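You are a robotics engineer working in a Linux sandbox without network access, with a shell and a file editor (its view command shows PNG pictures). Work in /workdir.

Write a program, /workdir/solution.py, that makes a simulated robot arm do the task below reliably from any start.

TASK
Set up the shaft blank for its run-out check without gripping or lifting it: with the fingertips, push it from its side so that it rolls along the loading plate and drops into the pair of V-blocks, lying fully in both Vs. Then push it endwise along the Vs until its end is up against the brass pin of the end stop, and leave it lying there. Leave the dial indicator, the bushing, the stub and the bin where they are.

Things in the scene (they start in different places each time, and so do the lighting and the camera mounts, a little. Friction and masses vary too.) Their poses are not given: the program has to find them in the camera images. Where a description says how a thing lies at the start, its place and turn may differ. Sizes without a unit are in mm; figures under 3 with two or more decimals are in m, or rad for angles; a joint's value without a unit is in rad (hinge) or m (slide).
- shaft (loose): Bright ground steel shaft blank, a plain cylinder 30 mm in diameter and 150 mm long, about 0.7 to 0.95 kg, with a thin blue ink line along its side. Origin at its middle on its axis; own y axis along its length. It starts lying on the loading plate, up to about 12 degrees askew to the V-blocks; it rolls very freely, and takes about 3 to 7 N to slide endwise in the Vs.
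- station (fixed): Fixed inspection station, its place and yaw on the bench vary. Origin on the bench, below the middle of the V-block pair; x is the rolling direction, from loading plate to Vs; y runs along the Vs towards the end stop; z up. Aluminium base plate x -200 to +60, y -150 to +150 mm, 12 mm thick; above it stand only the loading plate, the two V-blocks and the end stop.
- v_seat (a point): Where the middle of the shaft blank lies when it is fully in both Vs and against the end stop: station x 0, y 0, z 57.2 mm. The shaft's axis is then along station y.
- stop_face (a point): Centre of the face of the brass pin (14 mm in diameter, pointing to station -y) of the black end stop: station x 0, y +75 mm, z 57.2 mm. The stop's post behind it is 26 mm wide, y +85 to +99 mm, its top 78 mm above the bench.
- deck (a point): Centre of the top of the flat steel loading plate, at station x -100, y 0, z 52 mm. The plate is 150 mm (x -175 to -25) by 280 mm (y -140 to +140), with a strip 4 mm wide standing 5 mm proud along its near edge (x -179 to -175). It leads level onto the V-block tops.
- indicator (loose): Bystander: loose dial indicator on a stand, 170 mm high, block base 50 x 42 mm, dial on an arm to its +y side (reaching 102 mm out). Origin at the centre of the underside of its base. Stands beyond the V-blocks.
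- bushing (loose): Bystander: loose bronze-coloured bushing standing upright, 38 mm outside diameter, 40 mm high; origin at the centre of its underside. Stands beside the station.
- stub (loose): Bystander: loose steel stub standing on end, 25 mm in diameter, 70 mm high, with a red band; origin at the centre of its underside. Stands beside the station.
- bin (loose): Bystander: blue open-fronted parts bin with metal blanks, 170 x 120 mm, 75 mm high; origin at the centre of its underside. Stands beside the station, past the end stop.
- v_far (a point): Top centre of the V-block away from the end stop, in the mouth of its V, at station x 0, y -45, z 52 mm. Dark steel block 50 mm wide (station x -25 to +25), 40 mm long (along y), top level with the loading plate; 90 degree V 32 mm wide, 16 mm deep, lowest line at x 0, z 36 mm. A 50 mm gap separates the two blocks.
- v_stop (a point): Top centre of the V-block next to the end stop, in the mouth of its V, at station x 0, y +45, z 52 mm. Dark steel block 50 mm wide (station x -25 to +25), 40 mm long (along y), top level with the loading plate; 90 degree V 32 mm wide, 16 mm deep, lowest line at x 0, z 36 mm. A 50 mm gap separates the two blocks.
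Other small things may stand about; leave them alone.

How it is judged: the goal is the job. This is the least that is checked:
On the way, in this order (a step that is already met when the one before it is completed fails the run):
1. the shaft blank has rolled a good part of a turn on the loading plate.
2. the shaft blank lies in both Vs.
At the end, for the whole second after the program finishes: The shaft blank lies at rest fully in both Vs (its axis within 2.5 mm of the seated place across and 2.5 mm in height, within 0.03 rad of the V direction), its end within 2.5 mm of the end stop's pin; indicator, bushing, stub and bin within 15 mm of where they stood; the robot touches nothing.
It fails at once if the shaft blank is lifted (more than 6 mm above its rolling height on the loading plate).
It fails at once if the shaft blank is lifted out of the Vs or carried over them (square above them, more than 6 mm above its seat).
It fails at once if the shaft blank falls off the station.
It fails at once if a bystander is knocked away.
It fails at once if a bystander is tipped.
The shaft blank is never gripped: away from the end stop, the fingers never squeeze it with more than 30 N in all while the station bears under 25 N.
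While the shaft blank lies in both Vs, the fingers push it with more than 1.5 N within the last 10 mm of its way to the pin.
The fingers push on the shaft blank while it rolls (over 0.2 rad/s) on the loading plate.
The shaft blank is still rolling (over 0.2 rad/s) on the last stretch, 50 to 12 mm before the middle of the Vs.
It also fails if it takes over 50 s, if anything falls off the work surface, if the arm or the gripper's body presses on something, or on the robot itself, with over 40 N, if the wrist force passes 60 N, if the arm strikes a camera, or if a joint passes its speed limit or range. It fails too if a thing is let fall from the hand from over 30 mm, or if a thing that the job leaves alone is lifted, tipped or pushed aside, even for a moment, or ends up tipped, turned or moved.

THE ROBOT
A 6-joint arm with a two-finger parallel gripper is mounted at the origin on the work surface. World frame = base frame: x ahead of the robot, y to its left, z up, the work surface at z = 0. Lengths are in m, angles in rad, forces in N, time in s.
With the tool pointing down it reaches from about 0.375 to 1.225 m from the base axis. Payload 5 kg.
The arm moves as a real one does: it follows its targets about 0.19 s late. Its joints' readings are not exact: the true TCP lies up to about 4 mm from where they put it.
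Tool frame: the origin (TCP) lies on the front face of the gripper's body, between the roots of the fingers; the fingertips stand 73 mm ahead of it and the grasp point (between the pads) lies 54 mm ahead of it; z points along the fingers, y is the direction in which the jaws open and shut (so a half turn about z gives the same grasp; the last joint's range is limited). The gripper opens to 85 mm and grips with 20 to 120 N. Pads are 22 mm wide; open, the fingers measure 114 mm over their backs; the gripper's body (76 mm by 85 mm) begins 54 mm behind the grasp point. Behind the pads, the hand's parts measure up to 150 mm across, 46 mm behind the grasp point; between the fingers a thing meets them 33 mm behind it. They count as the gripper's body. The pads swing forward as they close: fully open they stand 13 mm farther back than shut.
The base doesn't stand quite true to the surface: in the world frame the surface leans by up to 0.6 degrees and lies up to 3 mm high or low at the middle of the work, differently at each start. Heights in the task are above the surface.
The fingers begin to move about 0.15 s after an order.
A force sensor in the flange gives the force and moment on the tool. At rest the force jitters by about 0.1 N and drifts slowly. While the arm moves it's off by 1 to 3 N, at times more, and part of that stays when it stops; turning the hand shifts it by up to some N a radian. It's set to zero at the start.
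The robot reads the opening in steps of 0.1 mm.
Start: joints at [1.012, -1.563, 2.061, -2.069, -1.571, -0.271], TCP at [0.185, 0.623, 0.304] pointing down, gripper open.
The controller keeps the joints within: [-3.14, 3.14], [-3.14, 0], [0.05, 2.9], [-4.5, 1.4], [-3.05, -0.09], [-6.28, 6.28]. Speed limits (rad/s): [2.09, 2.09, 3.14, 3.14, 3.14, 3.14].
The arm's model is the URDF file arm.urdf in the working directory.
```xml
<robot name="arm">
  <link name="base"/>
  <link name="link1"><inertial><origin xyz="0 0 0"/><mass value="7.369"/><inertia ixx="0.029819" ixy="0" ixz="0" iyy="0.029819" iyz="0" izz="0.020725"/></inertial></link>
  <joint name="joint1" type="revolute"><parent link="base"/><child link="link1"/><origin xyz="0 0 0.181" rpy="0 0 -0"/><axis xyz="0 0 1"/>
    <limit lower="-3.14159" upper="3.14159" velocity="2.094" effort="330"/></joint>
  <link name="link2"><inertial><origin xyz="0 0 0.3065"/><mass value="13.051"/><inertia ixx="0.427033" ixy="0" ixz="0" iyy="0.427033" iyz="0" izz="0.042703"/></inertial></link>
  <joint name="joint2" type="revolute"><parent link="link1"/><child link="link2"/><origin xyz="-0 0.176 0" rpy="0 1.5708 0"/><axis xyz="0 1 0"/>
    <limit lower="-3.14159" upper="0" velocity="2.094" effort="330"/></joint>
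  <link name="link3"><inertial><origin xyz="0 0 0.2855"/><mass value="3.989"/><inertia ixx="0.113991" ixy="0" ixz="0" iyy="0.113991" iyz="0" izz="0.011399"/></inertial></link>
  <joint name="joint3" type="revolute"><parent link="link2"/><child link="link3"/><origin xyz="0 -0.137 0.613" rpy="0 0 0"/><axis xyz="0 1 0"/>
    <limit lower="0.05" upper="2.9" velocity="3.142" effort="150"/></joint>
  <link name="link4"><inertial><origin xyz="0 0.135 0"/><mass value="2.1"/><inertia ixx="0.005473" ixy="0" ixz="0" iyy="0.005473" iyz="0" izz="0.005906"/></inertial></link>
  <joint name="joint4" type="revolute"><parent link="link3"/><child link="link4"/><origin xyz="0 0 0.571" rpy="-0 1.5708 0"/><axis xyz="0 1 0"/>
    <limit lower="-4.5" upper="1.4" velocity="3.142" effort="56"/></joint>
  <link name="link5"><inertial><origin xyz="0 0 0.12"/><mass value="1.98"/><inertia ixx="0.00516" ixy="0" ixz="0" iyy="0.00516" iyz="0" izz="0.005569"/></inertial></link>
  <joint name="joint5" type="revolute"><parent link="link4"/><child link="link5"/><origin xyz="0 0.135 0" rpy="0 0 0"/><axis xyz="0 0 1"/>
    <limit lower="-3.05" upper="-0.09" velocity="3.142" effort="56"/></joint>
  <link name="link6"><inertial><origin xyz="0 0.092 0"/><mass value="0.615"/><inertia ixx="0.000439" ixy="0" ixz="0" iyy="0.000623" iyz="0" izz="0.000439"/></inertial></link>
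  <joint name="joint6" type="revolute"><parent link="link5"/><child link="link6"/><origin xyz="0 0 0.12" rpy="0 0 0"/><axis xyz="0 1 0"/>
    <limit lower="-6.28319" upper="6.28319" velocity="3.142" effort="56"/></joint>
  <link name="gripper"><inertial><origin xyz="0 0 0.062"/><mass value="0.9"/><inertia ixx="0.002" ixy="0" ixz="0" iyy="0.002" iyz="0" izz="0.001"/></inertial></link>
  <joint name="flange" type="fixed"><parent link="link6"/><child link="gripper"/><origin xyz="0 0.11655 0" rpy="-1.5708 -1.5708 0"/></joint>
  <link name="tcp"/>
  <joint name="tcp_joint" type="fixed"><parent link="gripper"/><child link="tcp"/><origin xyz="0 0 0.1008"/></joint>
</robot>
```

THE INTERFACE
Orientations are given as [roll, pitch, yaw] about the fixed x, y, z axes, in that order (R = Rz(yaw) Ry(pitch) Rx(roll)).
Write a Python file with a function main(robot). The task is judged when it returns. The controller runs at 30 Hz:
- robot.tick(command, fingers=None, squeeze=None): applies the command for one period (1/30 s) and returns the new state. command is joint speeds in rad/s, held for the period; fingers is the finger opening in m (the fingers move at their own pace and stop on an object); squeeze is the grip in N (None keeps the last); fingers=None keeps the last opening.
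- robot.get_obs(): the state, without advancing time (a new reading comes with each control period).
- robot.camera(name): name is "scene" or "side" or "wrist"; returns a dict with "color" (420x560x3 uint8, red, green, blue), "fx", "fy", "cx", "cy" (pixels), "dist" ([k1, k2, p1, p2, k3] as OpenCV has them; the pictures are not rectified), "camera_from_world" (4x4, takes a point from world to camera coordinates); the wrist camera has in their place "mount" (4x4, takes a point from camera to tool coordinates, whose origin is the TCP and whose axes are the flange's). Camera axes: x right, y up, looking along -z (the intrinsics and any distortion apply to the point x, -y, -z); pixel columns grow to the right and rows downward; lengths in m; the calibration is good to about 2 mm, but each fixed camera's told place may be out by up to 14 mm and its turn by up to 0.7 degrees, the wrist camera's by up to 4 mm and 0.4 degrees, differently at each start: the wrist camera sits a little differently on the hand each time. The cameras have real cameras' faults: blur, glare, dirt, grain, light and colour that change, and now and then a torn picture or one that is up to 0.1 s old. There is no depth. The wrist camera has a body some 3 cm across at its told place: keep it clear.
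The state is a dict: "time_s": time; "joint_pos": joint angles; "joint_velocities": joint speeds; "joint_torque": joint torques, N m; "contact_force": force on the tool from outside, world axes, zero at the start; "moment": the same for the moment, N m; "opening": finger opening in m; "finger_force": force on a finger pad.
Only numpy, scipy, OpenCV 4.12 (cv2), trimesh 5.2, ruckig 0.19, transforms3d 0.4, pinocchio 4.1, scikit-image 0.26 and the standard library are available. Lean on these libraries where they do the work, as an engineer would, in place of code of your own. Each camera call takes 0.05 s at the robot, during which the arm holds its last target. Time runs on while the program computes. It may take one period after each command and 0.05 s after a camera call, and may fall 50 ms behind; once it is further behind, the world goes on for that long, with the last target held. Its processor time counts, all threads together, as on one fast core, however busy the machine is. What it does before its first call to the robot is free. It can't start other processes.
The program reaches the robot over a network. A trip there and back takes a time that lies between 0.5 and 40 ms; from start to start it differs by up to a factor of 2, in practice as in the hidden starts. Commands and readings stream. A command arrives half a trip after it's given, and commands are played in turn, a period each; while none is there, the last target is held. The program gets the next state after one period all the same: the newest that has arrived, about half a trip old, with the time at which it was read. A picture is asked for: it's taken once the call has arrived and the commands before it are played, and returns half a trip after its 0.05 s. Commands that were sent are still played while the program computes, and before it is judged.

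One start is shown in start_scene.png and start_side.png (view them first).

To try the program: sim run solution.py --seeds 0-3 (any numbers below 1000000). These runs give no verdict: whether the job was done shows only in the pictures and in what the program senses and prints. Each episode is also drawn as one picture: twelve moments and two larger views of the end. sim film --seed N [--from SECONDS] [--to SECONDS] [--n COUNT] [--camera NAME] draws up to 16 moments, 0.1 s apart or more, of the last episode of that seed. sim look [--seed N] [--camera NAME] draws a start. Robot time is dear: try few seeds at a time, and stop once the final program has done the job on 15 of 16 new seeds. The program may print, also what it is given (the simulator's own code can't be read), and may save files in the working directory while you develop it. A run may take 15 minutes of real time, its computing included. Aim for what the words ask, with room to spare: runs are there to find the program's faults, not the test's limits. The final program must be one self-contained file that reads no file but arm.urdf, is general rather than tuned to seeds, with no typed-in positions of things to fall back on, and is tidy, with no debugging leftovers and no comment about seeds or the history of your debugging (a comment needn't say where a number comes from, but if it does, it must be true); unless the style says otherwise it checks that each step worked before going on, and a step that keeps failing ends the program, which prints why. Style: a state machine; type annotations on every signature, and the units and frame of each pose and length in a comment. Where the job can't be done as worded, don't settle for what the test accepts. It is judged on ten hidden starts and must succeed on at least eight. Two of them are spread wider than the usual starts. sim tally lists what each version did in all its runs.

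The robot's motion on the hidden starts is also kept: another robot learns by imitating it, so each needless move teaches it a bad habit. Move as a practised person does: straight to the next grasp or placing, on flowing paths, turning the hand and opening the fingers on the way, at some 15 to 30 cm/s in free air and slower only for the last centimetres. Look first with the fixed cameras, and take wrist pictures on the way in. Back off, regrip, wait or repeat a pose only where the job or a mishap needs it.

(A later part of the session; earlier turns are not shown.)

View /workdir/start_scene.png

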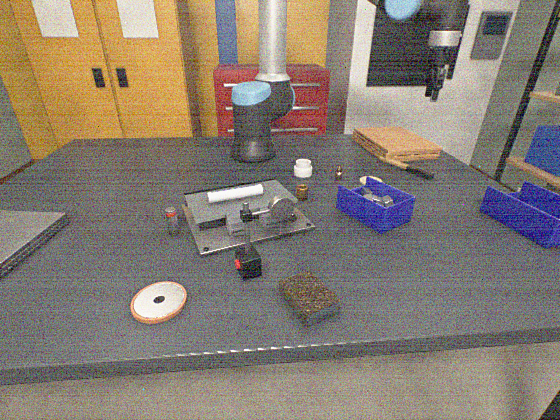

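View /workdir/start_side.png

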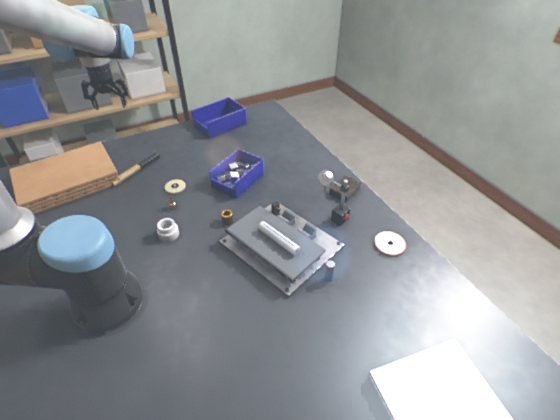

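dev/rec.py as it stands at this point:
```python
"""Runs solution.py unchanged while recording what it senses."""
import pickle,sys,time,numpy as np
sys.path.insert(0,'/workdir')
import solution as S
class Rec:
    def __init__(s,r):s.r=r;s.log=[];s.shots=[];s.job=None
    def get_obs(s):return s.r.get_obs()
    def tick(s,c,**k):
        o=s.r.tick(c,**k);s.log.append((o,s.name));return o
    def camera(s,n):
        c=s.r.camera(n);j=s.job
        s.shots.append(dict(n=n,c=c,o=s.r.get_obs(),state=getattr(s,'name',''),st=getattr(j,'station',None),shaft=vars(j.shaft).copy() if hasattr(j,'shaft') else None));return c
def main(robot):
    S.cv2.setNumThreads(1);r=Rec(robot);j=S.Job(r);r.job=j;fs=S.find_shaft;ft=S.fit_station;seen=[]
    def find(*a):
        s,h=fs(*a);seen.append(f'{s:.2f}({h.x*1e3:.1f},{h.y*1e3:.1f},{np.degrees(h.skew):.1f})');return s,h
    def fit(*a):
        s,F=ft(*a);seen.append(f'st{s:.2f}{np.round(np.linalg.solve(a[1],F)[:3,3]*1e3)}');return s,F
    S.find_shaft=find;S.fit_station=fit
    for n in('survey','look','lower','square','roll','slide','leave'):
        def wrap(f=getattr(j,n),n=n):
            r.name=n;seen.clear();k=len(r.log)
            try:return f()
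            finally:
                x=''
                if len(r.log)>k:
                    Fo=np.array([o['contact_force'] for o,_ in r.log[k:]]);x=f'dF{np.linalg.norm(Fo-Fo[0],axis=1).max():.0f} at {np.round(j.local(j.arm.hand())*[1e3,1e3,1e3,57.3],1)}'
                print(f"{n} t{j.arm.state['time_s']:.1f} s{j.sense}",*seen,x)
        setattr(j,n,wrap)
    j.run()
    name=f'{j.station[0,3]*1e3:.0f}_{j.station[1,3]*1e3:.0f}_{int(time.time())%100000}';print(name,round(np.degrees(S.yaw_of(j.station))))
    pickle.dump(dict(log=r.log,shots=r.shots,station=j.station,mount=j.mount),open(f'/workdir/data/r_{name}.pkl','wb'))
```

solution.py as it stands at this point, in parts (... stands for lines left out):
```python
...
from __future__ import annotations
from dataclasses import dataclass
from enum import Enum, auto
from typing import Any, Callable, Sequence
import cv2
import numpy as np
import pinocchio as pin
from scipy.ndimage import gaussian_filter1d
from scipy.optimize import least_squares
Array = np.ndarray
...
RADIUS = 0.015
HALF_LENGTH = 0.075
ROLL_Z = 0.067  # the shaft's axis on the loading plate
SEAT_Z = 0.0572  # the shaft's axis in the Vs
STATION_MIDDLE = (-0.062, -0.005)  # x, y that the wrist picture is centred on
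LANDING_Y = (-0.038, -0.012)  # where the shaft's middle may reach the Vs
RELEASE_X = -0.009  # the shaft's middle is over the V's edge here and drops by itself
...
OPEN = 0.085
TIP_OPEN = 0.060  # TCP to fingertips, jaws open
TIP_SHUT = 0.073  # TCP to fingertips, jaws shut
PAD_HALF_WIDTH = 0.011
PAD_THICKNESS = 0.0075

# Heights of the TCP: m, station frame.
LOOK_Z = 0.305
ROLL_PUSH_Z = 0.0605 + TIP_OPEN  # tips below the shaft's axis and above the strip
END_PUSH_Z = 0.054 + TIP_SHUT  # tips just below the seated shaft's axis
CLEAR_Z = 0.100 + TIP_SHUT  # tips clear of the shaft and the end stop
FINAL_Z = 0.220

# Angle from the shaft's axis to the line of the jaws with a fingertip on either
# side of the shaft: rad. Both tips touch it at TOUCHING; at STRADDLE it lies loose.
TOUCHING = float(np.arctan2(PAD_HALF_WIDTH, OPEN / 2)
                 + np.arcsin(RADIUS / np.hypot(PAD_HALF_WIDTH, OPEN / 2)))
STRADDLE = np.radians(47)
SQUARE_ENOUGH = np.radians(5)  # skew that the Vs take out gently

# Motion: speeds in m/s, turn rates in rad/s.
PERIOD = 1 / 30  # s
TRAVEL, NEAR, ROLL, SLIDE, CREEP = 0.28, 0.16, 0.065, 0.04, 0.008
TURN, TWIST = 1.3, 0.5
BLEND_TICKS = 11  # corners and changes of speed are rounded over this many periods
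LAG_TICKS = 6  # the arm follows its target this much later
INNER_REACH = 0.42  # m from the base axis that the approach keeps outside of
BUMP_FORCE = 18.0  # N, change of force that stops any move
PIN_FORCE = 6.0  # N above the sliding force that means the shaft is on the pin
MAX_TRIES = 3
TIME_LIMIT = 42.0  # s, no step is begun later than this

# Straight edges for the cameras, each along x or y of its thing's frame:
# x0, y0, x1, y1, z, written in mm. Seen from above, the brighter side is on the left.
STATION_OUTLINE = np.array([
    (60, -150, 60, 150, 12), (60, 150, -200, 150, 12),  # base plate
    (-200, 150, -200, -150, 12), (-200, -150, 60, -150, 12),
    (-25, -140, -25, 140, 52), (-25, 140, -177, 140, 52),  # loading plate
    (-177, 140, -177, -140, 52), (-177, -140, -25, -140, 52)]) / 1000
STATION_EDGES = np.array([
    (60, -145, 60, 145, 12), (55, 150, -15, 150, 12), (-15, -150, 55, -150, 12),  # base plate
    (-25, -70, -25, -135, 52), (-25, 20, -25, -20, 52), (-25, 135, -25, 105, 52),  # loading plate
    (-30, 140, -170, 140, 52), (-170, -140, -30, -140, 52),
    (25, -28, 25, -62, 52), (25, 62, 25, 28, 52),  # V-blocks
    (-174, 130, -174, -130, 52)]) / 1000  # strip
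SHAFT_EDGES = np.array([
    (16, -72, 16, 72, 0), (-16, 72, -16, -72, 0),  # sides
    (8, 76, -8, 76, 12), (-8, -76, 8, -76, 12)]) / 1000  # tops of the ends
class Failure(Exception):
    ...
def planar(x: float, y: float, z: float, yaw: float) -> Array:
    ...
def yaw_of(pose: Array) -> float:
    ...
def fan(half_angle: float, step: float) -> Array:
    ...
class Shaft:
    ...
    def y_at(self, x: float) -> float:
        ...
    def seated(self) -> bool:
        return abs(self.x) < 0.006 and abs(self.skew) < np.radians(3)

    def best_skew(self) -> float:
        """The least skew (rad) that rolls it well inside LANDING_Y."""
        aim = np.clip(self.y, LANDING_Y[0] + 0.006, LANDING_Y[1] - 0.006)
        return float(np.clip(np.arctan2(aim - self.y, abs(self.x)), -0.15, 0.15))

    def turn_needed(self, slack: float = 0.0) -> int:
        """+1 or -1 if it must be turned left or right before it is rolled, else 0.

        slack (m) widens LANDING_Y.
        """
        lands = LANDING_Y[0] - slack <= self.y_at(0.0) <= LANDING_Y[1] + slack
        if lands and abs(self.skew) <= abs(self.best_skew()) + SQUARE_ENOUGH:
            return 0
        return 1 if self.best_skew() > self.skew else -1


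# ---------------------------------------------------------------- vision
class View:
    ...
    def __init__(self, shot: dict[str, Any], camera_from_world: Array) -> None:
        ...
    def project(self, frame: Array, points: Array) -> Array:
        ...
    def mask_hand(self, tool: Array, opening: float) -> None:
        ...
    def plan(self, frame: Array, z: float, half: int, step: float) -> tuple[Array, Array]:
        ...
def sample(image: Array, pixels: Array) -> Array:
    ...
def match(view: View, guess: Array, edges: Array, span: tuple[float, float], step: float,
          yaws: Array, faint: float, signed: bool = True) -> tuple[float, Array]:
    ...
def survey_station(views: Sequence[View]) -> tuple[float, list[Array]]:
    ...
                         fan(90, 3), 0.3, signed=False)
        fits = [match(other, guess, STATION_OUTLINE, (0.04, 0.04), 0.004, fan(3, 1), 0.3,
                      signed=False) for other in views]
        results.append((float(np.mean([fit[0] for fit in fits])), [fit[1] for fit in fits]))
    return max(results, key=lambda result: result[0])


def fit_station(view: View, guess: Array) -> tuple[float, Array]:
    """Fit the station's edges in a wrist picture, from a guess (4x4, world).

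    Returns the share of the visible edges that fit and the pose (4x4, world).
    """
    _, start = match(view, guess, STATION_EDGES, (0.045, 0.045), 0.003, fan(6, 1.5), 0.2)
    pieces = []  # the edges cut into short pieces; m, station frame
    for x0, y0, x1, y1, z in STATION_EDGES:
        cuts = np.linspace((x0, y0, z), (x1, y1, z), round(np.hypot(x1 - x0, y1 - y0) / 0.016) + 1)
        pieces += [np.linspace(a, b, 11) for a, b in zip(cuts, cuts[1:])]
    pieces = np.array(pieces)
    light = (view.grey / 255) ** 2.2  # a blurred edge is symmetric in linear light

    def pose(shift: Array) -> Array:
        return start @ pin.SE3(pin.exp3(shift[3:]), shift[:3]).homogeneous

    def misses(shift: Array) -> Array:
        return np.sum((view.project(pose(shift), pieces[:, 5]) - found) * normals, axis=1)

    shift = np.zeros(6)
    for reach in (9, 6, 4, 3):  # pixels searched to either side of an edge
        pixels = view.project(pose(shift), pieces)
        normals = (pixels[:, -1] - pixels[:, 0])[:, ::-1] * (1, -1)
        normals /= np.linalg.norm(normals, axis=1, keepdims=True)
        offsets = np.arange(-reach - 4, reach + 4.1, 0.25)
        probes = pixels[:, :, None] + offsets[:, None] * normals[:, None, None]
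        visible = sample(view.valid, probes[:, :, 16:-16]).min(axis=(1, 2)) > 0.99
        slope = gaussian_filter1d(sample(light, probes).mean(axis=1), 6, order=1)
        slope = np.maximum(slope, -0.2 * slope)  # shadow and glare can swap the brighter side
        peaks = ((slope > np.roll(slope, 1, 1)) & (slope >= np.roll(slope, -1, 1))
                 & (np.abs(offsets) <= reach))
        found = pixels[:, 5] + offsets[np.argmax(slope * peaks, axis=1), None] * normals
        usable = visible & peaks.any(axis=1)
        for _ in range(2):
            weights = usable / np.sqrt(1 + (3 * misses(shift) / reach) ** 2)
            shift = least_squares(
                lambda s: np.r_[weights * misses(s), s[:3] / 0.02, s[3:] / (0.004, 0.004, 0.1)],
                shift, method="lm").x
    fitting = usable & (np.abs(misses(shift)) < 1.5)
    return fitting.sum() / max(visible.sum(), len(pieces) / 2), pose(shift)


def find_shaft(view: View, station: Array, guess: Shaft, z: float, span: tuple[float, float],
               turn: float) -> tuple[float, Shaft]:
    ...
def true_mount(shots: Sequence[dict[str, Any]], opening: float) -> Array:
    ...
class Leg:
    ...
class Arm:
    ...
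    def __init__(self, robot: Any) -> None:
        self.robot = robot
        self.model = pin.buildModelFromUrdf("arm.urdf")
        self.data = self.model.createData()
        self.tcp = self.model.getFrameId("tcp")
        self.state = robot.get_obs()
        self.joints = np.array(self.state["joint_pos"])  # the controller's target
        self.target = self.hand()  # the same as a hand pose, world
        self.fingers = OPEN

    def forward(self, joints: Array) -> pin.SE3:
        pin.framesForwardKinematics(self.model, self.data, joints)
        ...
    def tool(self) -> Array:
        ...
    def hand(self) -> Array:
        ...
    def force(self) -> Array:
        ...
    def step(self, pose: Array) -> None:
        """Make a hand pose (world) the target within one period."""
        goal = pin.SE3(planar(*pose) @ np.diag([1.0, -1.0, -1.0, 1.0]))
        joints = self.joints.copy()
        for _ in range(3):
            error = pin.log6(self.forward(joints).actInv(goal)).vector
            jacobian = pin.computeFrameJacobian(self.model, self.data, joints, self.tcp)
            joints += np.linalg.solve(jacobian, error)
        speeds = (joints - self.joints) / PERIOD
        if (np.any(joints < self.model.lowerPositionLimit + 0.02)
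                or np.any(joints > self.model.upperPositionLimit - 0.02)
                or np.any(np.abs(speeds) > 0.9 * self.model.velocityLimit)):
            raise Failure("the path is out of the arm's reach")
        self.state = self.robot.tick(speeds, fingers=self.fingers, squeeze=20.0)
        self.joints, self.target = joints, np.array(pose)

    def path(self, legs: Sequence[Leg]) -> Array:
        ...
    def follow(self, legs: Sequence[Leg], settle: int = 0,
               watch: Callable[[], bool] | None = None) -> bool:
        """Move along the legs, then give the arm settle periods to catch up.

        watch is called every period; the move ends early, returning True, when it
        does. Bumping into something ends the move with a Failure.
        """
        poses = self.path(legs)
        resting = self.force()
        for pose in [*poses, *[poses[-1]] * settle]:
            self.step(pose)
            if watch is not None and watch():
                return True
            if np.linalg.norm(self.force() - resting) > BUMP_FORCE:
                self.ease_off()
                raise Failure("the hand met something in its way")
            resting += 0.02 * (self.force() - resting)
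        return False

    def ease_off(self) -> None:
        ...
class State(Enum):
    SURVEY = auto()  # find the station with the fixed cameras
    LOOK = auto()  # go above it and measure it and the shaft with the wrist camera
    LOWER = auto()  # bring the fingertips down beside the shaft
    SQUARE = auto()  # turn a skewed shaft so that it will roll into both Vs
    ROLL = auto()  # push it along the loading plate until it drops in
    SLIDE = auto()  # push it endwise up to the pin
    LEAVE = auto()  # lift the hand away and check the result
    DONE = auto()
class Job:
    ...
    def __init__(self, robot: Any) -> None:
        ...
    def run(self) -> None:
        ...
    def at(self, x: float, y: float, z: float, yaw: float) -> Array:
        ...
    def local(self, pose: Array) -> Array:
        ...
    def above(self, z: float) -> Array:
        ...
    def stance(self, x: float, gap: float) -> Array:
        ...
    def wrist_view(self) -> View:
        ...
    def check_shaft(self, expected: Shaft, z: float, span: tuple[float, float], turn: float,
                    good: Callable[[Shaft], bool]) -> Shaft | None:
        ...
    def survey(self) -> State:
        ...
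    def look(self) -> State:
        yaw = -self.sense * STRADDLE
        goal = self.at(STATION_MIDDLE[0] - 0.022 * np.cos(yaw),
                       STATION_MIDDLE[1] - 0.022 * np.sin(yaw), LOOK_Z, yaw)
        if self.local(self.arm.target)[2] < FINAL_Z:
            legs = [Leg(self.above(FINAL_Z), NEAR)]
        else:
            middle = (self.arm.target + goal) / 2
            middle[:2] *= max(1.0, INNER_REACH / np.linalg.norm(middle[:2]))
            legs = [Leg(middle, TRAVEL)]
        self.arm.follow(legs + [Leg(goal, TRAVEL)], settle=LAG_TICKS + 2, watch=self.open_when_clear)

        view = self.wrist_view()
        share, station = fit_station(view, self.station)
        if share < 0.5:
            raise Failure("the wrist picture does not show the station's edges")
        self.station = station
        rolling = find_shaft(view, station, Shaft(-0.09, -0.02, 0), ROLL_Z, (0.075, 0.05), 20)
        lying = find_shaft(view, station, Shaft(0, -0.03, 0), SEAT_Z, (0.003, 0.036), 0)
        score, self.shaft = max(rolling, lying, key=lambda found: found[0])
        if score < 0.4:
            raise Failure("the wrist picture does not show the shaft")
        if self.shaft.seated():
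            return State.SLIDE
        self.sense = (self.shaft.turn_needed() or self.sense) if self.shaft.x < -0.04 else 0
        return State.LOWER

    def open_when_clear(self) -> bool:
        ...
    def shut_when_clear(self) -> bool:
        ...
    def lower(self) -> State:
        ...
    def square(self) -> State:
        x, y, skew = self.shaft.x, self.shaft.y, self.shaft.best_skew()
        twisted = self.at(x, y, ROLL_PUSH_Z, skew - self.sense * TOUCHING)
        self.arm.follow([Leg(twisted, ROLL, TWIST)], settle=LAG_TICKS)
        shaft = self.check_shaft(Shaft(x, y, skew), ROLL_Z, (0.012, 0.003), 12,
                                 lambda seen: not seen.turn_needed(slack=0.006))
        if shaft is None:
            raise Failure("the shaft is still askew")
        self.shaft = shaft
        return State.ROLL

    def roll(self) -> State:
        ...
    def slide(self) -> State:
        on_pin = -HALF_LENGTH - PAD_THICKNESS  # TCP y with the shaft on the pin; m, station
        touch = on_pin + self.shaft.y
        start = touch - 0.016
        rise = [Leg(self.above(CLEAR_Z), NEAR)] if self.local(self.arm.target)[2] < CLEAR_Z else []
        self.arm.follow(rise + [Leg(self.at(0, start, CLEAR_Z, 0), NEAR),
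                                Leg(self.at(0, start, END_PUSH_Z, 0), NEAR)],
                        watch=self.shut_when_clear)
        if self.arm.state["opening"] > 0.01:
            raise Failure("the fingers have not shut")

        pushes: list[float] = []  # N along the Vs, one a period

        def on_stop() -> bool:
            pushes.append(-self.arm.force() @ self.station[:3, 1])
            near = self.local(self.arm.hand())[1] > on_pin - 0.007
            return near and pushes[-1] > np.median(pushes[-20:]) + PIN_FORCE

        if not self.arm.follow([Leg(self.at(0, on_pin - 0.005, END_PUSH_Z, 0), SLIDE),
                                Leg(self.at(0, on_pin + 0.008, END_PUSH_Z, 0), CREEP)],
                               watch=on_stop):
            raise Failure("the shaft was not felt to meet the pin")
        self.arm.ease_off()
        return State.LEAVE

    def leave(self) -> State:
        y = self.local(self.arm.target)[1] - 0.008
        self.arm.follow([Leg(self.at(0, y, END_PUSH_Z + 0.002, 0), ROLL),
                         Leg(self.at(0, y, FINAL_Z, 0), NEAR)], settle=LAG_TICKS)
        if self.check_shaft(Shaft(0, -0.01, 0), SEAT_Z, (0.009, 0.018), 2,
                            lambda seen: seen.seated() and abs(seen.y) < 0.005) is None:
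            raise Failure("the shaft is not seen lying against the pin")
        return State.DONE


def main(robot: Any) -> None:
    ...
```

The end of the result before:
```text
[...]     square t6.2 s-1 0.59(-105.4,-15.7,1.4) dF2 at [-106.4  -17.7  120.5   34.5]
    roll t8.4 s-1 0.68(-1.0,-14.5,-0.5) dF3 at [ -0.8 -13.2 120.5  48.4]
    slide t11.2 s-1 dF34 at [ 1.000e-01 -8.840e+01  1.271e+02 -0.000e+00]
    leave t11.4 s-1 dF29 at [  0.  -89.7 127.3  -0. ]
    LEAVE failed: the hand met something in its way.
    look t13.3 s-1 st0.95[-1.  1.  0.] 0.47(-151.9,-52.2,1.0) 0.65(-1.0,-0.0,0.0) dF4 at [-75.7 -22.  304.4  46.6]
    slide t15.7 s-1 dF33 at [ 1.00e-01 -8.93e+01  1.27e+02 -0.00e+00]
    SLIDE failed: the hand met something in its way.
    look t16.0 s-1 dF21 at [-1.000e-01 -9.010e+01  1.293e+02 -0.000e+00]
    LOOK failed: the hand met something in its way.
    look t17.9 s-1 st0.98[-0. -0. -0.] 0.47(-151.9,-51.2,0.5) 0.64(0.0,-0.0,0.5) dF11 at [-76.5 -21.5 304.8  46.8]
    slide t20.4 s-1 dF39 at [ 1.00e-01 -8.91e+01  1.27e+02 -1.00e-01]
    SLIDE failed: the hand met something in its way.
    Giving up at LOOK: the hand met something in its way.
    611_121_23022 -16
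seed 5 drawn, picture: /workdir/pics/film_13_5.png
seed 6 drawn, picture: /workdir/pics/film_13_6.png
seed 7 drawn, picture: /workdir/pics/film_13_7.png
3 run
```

```bash
cd /workdir; cat > dev/f.py <<'E'
import sys,pickle,glob;sys.path.insert(0,'.')
from solution import *
np.set_printoptions(precision=1,suppress=True,linewidth=170)
m=pin.buildModelFromUrdf('arm.urdf');D=m.createData()
def fk(q):pin.framesForwardKinematics(m,D,q);return D.oMf[m.getFrameId('tcp')].homogeneous.copy()
if __name__=='__main__':
 for f in sys.argv[1:]:
  d=pickle.load(open(f,'rb'));F=d['station'];L=d['log'];k=[n for o,n in L].index('leave');f0=None;print(f)
  for i in list(range(k-56,k-14,4))+list(range(k-14,k+10)):
    o,n=L[i];fo=F[:3,:3].T@o['contact_force'];f0=fo if f0 is None else f0
    print(n,round(o['time_s'],2),np.linalg.solve(F,fk(o['joint_pos']))[:3,3]*1e3,fo-f0,round(o['opening']*1e3,1),round(o['finger_force'],1))
E
python3 dev/f.py data/r_545* data/r_611*
python3 -c "
import cv2,numpy as np,pickle,glob
R=[]
for f in sorted(glob.glob('data/r_*')):
  S=pickle.load(open(f,'rb'))['shots'];I=[s['c']['color'][...,::-1] for s in S[3:]];R.append(np.hstack(I[:3]+I[-1:]))
cv2.imwrite('pics/m.png',cv2.resize(np.vstack(R),None,fx=.85,fy=.85))"
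```

View /workdir/pics/m.png

```text
data/r_545_55_23020.pkl
slide 10.44 [   1.  -130.8  135.4] [0. 0. 0.] 0.0 0.0
slide 10.57 [   0.9 -131.2  129.7] [ 0.9 -1.  -0.3] 0.0 0.0
slide 10.71 [   0.9 -130.6  128. ] [ 0.8 -0.9  0.5] 0.0 0.0
slide 10.84 [   0.9 -128.   127.5] [ 0.7 -0.8  0.1] 0.0 0.0
slide 10.97 [   1.  -123.6  127.4] [ 1.  -0.7  0.4] 0.0 0.0
slide 11.11 [   1.  -118.8  127.4] [ 0.6 -6.6  0.2] -0.0 3.2
slide 11.24 [   1.  -113.6  127.4] [ 0.4 -7.8  0.3] -0.0 3.5
slide 11.38 [   1.1 -108.4  127.4] [-0.9 -8.2  0.7] -0.0 3.8
slide 11.51 [   1.  -103.1  127.3] [-1.1 -9.2  1.6] -0.0 4.1
slide 11.64 [  1.1 -97.8 127.3] [-1.5 -9.7  3.4] -0.0 4.4
slide 11.78 [  1.  -92.8 127.3] [ -1.8 -10.5   2.6] -0.0 4.5
slide 11.84 [  1.1 -90.8 127.3] [ -1.4 -10.3   3.3] -0.0 4.6
slide 11.88 [  1.  -90.  127.3] [ -1.3 -11.    3.6] -0.0 4.7
slide 11.91 [  1.  -89.3 127.3] [ -1.5 -10.7   3.1] -0.0 4.7
slide 11.94 [  1.1 -88.7 127.3] [-0.8 -9.3  2.5] -0.0 4.4
slide 11.97 [  1.1 -88.1 127.3] [-1.1 -9.6  3.2] -0.0 4.5
slide 12.01 [  1.1 -87.7 127.3] [-1.2 -9.7  3.1] -0.0 4.6
slide 12.04 [  1.  -87.2 127.3] [-1.4 -9.9  2.8] -0.0 4.6
slide 12.07 [  1.  -86.9 127.3] [-1.5 -9.8  2.7] -0.0 4.7
slide 12.11 [  1.1 -86.5 127.3] [ -0.8 -10.2   3.2] -0.0 4.7
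slide 12.14 [  1.1 -86.2 127.3] [ -1.6 -10.3   3.5] -0.0 4.7
slide 12.18 [  1.  -85.9 127.3] [ -1.6 -14.3   3.2] -0.0 6.6
slide 12.21 [  1.1 -85.7 127.3] [ -2.  -18.3   3. ] -0.0 8.7
slide 12.24 [  1.1 -85.6 127.3] [ -2.5 -21.7   3. ] -0.0 10.4
slide 12.28 [  1.1 -85.5 127.4] [ -2.7 -23.5   2.8] -0.0 11.3
leave 12.31 [  1.1 -85.6 127.3] [ -2.8 -22.4   2.4] -0.0 10.7
leave 12.34 [  1.1 -85.7 127.4] [ -2.8 -20.2   2.3] -0.0 9.6
leave 12.38 [  1.1 -85.8 127.4] [ -2.4 -17.7   2.1] -0.0 8.3
leave 12.41 [  1.1 -85.9 127.4] [ -1.9 -15.1   1.9] -0.0 7.0
leave 12.44 [  1.1 -86.  127.4] [ -1.2 -11.8   1. ] -0.0 5.4
leave 12.47 [  1.1 -86.2 127.4] [-0.  -7.5 -0.2] -0.0 3.4
leave 12.51 [  1.  -86.4 127.5] [ 0.9 -2.8 -1.4] -0.0 0.9
leave 12.54 [  1.  -86.7 127.6] [ 0.9 -1.  -0.6] -0.0 0.0
leave 12.57 [  1.  -87.2 128. ] [ 0.3 -1.3  0.2] -0.0 0.0
look 12.61 [  1.1 -87.4 128.2] [ 0.7 -1.2  0.5] 0.0 0.0
data/r_611_121_23022.pkl
slide 9.32 [  0.9 -44.6 171.3] [0. 0. 0.] 46.1 0.0
slide 9.45 [  0.9 -64.1 172.3] [-2.4 -1.1 -0.5] 25.0 0.0
slide 9.58 [  1.  -84.1 172.3] [-0.9  0.5 -0.5] 4.2 0.0
slide 9.72 [   1.  -100.9  168.7] [-1.  -2.   0.3] 0.0 0.0
slide 9.85 [   1.  -109.8  156.7] [-0.9 -1.3  0.3] 0.0 0.0
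slide 9.98 [   0.9 -112.8  141.1] [-1.  -1.5 -1.1] 0.0 0.0
slide 10.12 [   0.6 -113.7  131.4] [-1.4 -1.6 -1.1] 0.0 0.0
slide 10.25 [   0.6 -113.6  127.9] [-1.8 -1.5 -0.6] 0.0 0.0
slide 10.38 [   0.6 -112.2  126.9] [-2.  -2.6  0.1] 0.0 0.0
slide 10.52 [   0.7 -108.6  126.7] [-1.7 -2.2 -0.1] 0.0 0.0
slide 10.65 [   0.7 -104.   126.6] [-2.7 -7.7  1.7] -0.0 2.9
slide 10.72 [   0.8 -101.4  126.6] [-3.2 -8.1  1.4] -0.0 3.0
slide 10.75 [   0.8 -100.1  126.7] [-2.9 -8.5  1.3] -0.0 3.0
slide 10.78 [  0.7 -98.9 126.6] [-2.7 -8.7  1.9] -0.0 3.1
slide 10.82 [  0.8 -97.6 126.6] [-3.2 -8.   1.9] -0.0 3.2
slide 10.85 [  0.8 -96.3 126.7] [-2.9 -8.1  2.3] -0.0 3.2
slide 10.88 [  0.8 -95.  126.7] [-2.9 -8.3  2.3] -0.0 3.2
slide 10.92 [  0.8 -93.9 126.7] [-2.2 -8.   1.9] -0.0 3.3
slide 10.95 [  0.8 -92.8 126.7] [-2.2 -8.4  1.7] -0.0 3.3
slide 10.98 [  0.8 -91.8 126.7] [-2.2 -8.   2.1] -0.0 3.4
slide 11.02 [  0.8 -90.9 126.7] [-2.2 -7.7  2.1] -0.0 3.4
slide 11.05 [  0.8 -90.2 126.7] [ -2.8 -10.    2.4] -0.0 4.8
slide 11.08 [  0.8 -89.7 126.7] [ -3.5 -22.7   3.5] -0.0 10.5
slide 11.12 [  0.8 -89.5 126.6] [ -4.4 -28.7   4.5] -0.0 13.6
slide 11.15 [  0.8 -89.3 126.7] [ -5.  -32.2   5.8] -0.0 15.2
leave 11.18 [  0.9 -89.4 126.7] [ -5.3 -31.    5.8] -0.0 14.4
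leave 11.22 [  0.9 -89.6 126.7] [ -4.9 -27.5   5. ] -0.0 12.6
leave 11.25 [  0.9 -89.7 126.7] [ -4.7 -23.8   4.3] -0.0 10.9
leave 11.28 [  0.9 -89.8 126.7] [ -3.7 -20.3   3.2] -0.0 9.1
leave 11.32 [  0.9 -90.  126.7] [ -2.9 -16.7   2.3] -0.0 7.2
leave 11.35 [  0.9 -90.2 126.8] [ -2.1 -12.    0.5] -0.0 4.9
leave 11.38 [  0.8 -90.4 126.8] [-0.6 -6.8 -2.2] -0.0 2.2
leave 11.42 [  0.7 -90.6 126.9] [-1.3 -3.  -0.8] -0.0 0.2
look 11.45 [  0.8 -90.7 127. ] [-1.1 -2.6 -0.2] -0.0 0.0
look 11.48 [  0.8 -90.7 127.1] [-1.  -2.4 -0.2] -0.0 0.0
```

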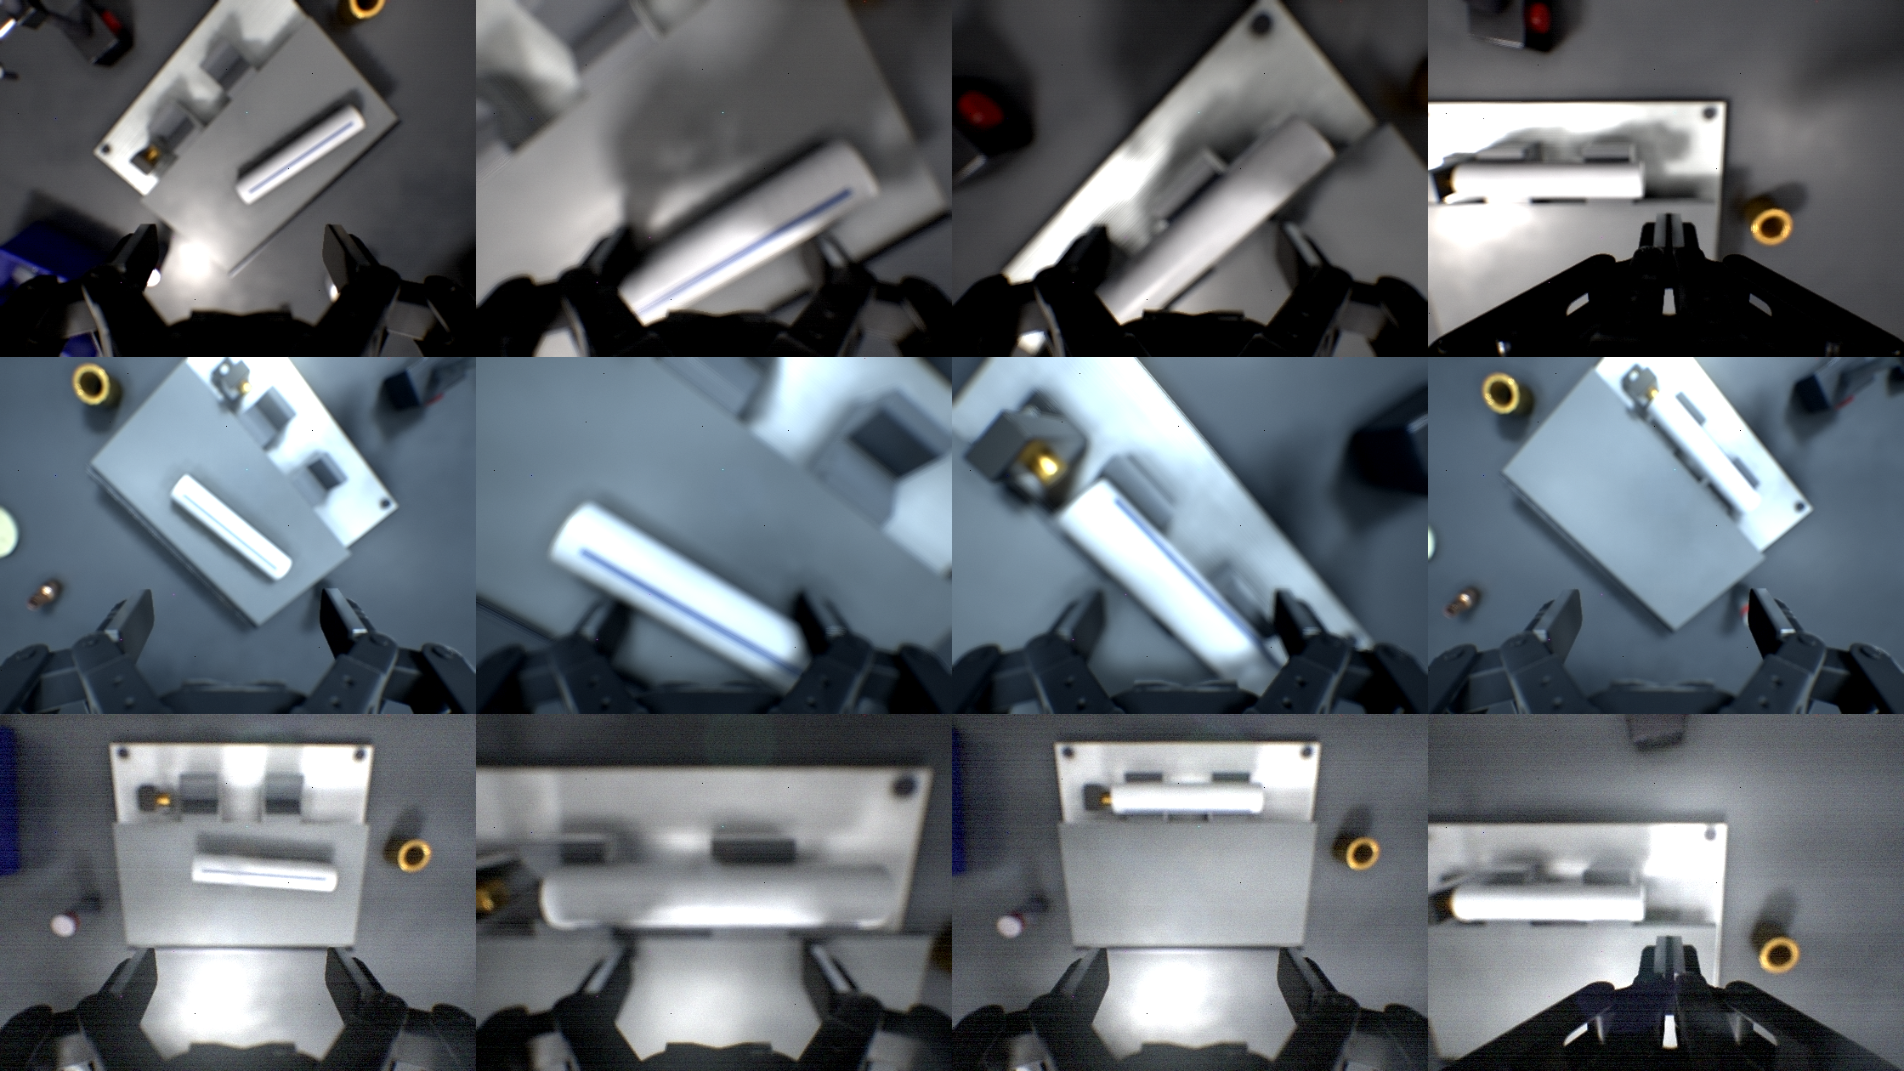

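```bash
cd /workdir; python3 - <<'E'
s=open('solution.py').read()
def rep(a,b):
    global s
    assert s.count(a)==1,a
    s=s.replace(a,b)
rep("ROLL_PUSH_Z = 0.0605 + TIP_OPEN","ROLL_PUSH_Z = 0.062 + TIP_OPEN")
rep("END_PUSH_Z = 0.054 + TIP_SHUT  # tips just below the seated shaft's axis","END_PUSH_Z = 0.064 + TIP_SHUT  # the flat tips meet the shaft's end, the knuckles pass above")
rep("BUMP_FORCE = 18.0","BUMP_FORCE = 22.0")
rep("0.065, 0.04, 0.008","0.065, 0.035, 0.008")
rep("abs(self.x) < 0.006 and abs(self.skew) < np.radians(3)","abs(self.x) < 0.009 and abs(self.skew) < SQUARE_ENOUGH")
rep('''    def turn_needed(self, slack: float = 0.0) -> int:
        """+1 or -1 if it must be turned left or right before it is rolled, else 0.

        slack (m) widens LANDING_Y.
        """
        lands = LANDING_Y[0] - slack <= self.y_at(0.0) <= LANDING_Y[1] + slack
''','''    def turn_needed(self) -> int:
        """+1 or -1 if it must be turned left or right before it is rolled, else 0."""
        lands = LANDING_Y[0] <= self.y_at(0.0) <= LANDING_Y[1]
''')
rep('''        self.fingers = OPEN

    def forward''','''        self.fingers = OPEN
        self.resting = self.force()  # the force sensor's drifting zero

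    def forward''')
rep('''        self.joints, self.target = joints, np.array(pose)
''','''        self.joints, self.target = joints, np.array(pose)
        self.resting += 0.02 * (self.force() - self.resting)
''')
rep('''        resting = self.force()
        for''','''        limit = max(BUMP_FORCE, np.linalg.norm(self.force() - self.resting) + 8.0)
        for''')
rep("self.force() - resting) > BUMP_FORCE","self.force() - self.resting) > limit")
rep("            resting += 0.02 * (self.force() - resting)\n","")
rep('''        shaft = self.check_shaft(Shaft(x, y, skew), ROLL_Z, (0.012, 0.003), 12,
                                 lambda seen: not seen.turn_needed(slack=0.006))
        if shaft is None:
            raise Failure("the shaft is still askew")
        self.shaft = shaft
''','''        self.shaft = Shaft(x, y, skew)
        if self.check_shaft(self.shaft, ROLL_Z, (0.012, 0.003), 12,
                            lambda seen: abs(seen.skew - skew) < SQUARE_ENOUGH) is None:
            raise Failure("the shaft is still askew")
''')
rep("seen.seated() and abs(seen.y) < 0.005","seen.seated() and seen.y > -0.005")
rep('''        rolling = find_shaft(view, station, Shaft(-0.09, -0.02, 0), ROLL_Z, (0.075, 0.05), 20)
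        lying = find_shaft(view, station, Shaft(0, -0.03, 0), SEAT_Z, (0.003, 0.036), 0)
        score, self.shaft = max(rolling, lying, key=lambda found: found[0])
        if score < 0.4:
            raise Failure("the wrist picture does not show the shaft")
''','''        score, shaft = find_shaft(view, station, Shaft(-0.09, -0.02, 0), ROLL_Z, (0.075, 0.05), 20)
        if score < 0.6:  # not on the loading plate: it may already lie in the Vs
            score, shaft = find_shaft(view, station, Shaft(0, -0.03, 0), SEAT_Z, (0.003, 0.036), 0)
            if score < 0.45:
                raise Failure("the wrist picture does not show the shaft")
        self.shaft = shaft
''')
rep('''        share, station = fit_station(view, self.station)
        if share < 0.5:
            raise''','''        for span, turn in ((0.045, 6), (0.15, 30)):
            share, station = fit_station(view, self.station, span, turn)
            if share > 0.6:
                break
        else:
            raise''')
rep('''def fit_station(view: View, guess: Array) -> tuple[float, Array]:
    """Fit the station's edges in a wrist picture, from a guess (4x4, world).

    Returns''','''def fit_station(view: View, guess: Array, span: float, turn: float) -> tuple[float, Array]:
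    """Fit the station's edges in a wrist picture, from a guess (4x4, world).

    The guess may be out by span (m) and turn (degrees).
    Returns''')
rep("(0.045, 0.045), 0.003, fan(6, 1.5), 0.2)","(span, span), 0.003, fan(turn, 1.5), 0.2)")
rep("on_pin - 0.005, END_PUSH_Z","on_pin - 0.006, END_PUSH_Z")
rep("[1] > on_pin - 0.007","[1] > on_pin - 0.008")
open('solution.py','w').write(s)
E
sed -i 's/^import solution as S/import solution as S\nnp.set_printoptions(suppress=True)/' dev/rec.py; mkdir -p data/old; mv data/r_* data/old; sim run dev/rec.py --seeds 7-10
```

```text
seed 7: ran (13.83 s, 0.63 s of it while the program computed)
  peaks (forces smoothed over 0.04 s; joint_speed as a share of its limit): {'wrist_N': 15.03, 'joint_speed': 0.32}
  printed:
    survey t0.0 s-1 0.78(-105.3,-17.5,5.5) 
    look t3.5 s-1 st0.97[17. -8. -2.] 0.96(-106.4,-17.7,7.5) dF5 at [-94.2 -13.9 306.6  47.8]
    lower t4.9 s-1 dF3 at [-106.4  -17.7  125.5   54.5]
    square t6.2 s-1 0.60(-105.3,-15.7,0.9) dF2 at [-106.4  -17.7  122.    34.5]
    roll t8.4 s-1 0.71(-1.0,-12.9,1.0) dF3 at [ -0.8 -18.  122.   46.9]
    slide t11.3 s-1 dF19 at [  0.  -86.6 137.   -0. ]
    leave t12.5 s-1 0.88(-1.0,0.0,0.5) dF17 at [  0.1 -94.9 219.1   0. ]
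    The shaft lies in both Vs, against the end stop.
    612_120_23099 -16
seed 8: ran (12.94 s, 0.57 s of it while the program computed)
  peaks (forces smoothed over 0.04 s; joint_speed as a share of its limit): {'wrist_N': 13.68, 'joint_speed': 0.31}
  printed:
    survey t0.0 s0 0.71(-77.6,-29.6,-3.5) 
    look t3.4 s0 st0.94[-5. 12. -3.] 0.94(-82.8,-31.5,-3.5) dF9 at [-79.1 -17.6 308.3   0.8]
    lower t4.9 s0 dF3 at [-119.3  -29.3  125.2    0. ]
    roll t6.7 s0 0.56(-3.6,-30.0,-2.5) dF5 at [-37.9 -34.3 122.    0. ]
    slide t10.4 s0 dF15 at [  0.2 -83.9 137.3  -0. ]
    leave t11.6 s0 0.87(-2.0,2.0,-0.5) dF15 at [  0.  -92.2 219.1  -0. ]
    The shaft lies in both Vs, against the end stop.
    518_131_23099 16
seed 9: ran (15.04 s, 0.55 s of it while the program computed)
  peaks (forces smoothed over 0.04 s; joint_speed as a share of its limit): {'wrist_N': 16.28, 'joint_speed': 0.35}
  printed:
    survey t0.0 s-1 0.85(-86.2,-17.6,9.0) 
    look t4.2 s-1 st0.92[ 8. -6. -3.] 0.94(-88.6,-16.7,9.5) dF3 at [-86.  -14.7 308.1  47.1]
    lower t5.7 s-1 dF3 at [-88.6 -16.7 125.6  56.5]
    square t7.0 s-1 0.60(-88.6,-14.7,1.2) dF4 at [-88.5 -16.8 122.   33.8]
    roll t9.0 s-1 0.71(-4.1,-14.0,-1.5) dF5 at [ -0.8 -18.1 122.   46.2]
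    slide t12.5 s-1 dF19 at [  0.5 -82.  138.   -0. ]
    leave t13.7 s-1 0.93(-1.7,0.1,-0.5) dF17 at [  0.1 -90.3 219.2  -0. ]
    The shaft lies in both Vs, against the end stop.
    647_-70_23101 16
seed 10: ran (14.69 s, 0.59 s of it while the program computed)
  peaks (forces smoothed over 0.04 s; joint_speed as a share of its limit): {'wrist_N': 18.01, 'joint_speed': 0.34}
  printed:
    survey t0.0 s-1 0.90(-95.7,-36.6,8.0) 
    look t4.2 s-1 st0.90[ 10. -13.  -3.] 0.94(-99.4,-39.5,8.0) dF4 at [-88.3  -9.5 308.2  47.7]
    lower t5.6 s-1 dF4 at [-99.3 -39.5 126.1  55. ]
    square t6.8 s-1 0.31(-101.4,-39.7,4.8) dF2 at [-99.4 -39.5 122.   39. ]
    roll t8.9 s-1 0.56(-5.1,-28.1,-1.5) dF4 at [ -0.8 -32.1 122.   51.3]
    slide t12.2 s-1 dF18 at [  0.2 -87.5 137.2  -0. ]
    leave t13.4 s-1 0.76(-4.0,0.0,0.0) dF20 at [  0.1 -95.8 219.2   0. ]
    The shaft lies in both Vs, against the end stop.
    584_-144_23100 -20
seed 7 drawn, picture: /workdir/pics/film_17_7.png
seed 8 drawn, picture: /workdir/pics/film_17_8.png
seed 9 drawn, picture: /workdir/pics/film_17_9.png
seed 10 drawn, picture: /workdir/pics/film_17_10.png
4 run
```

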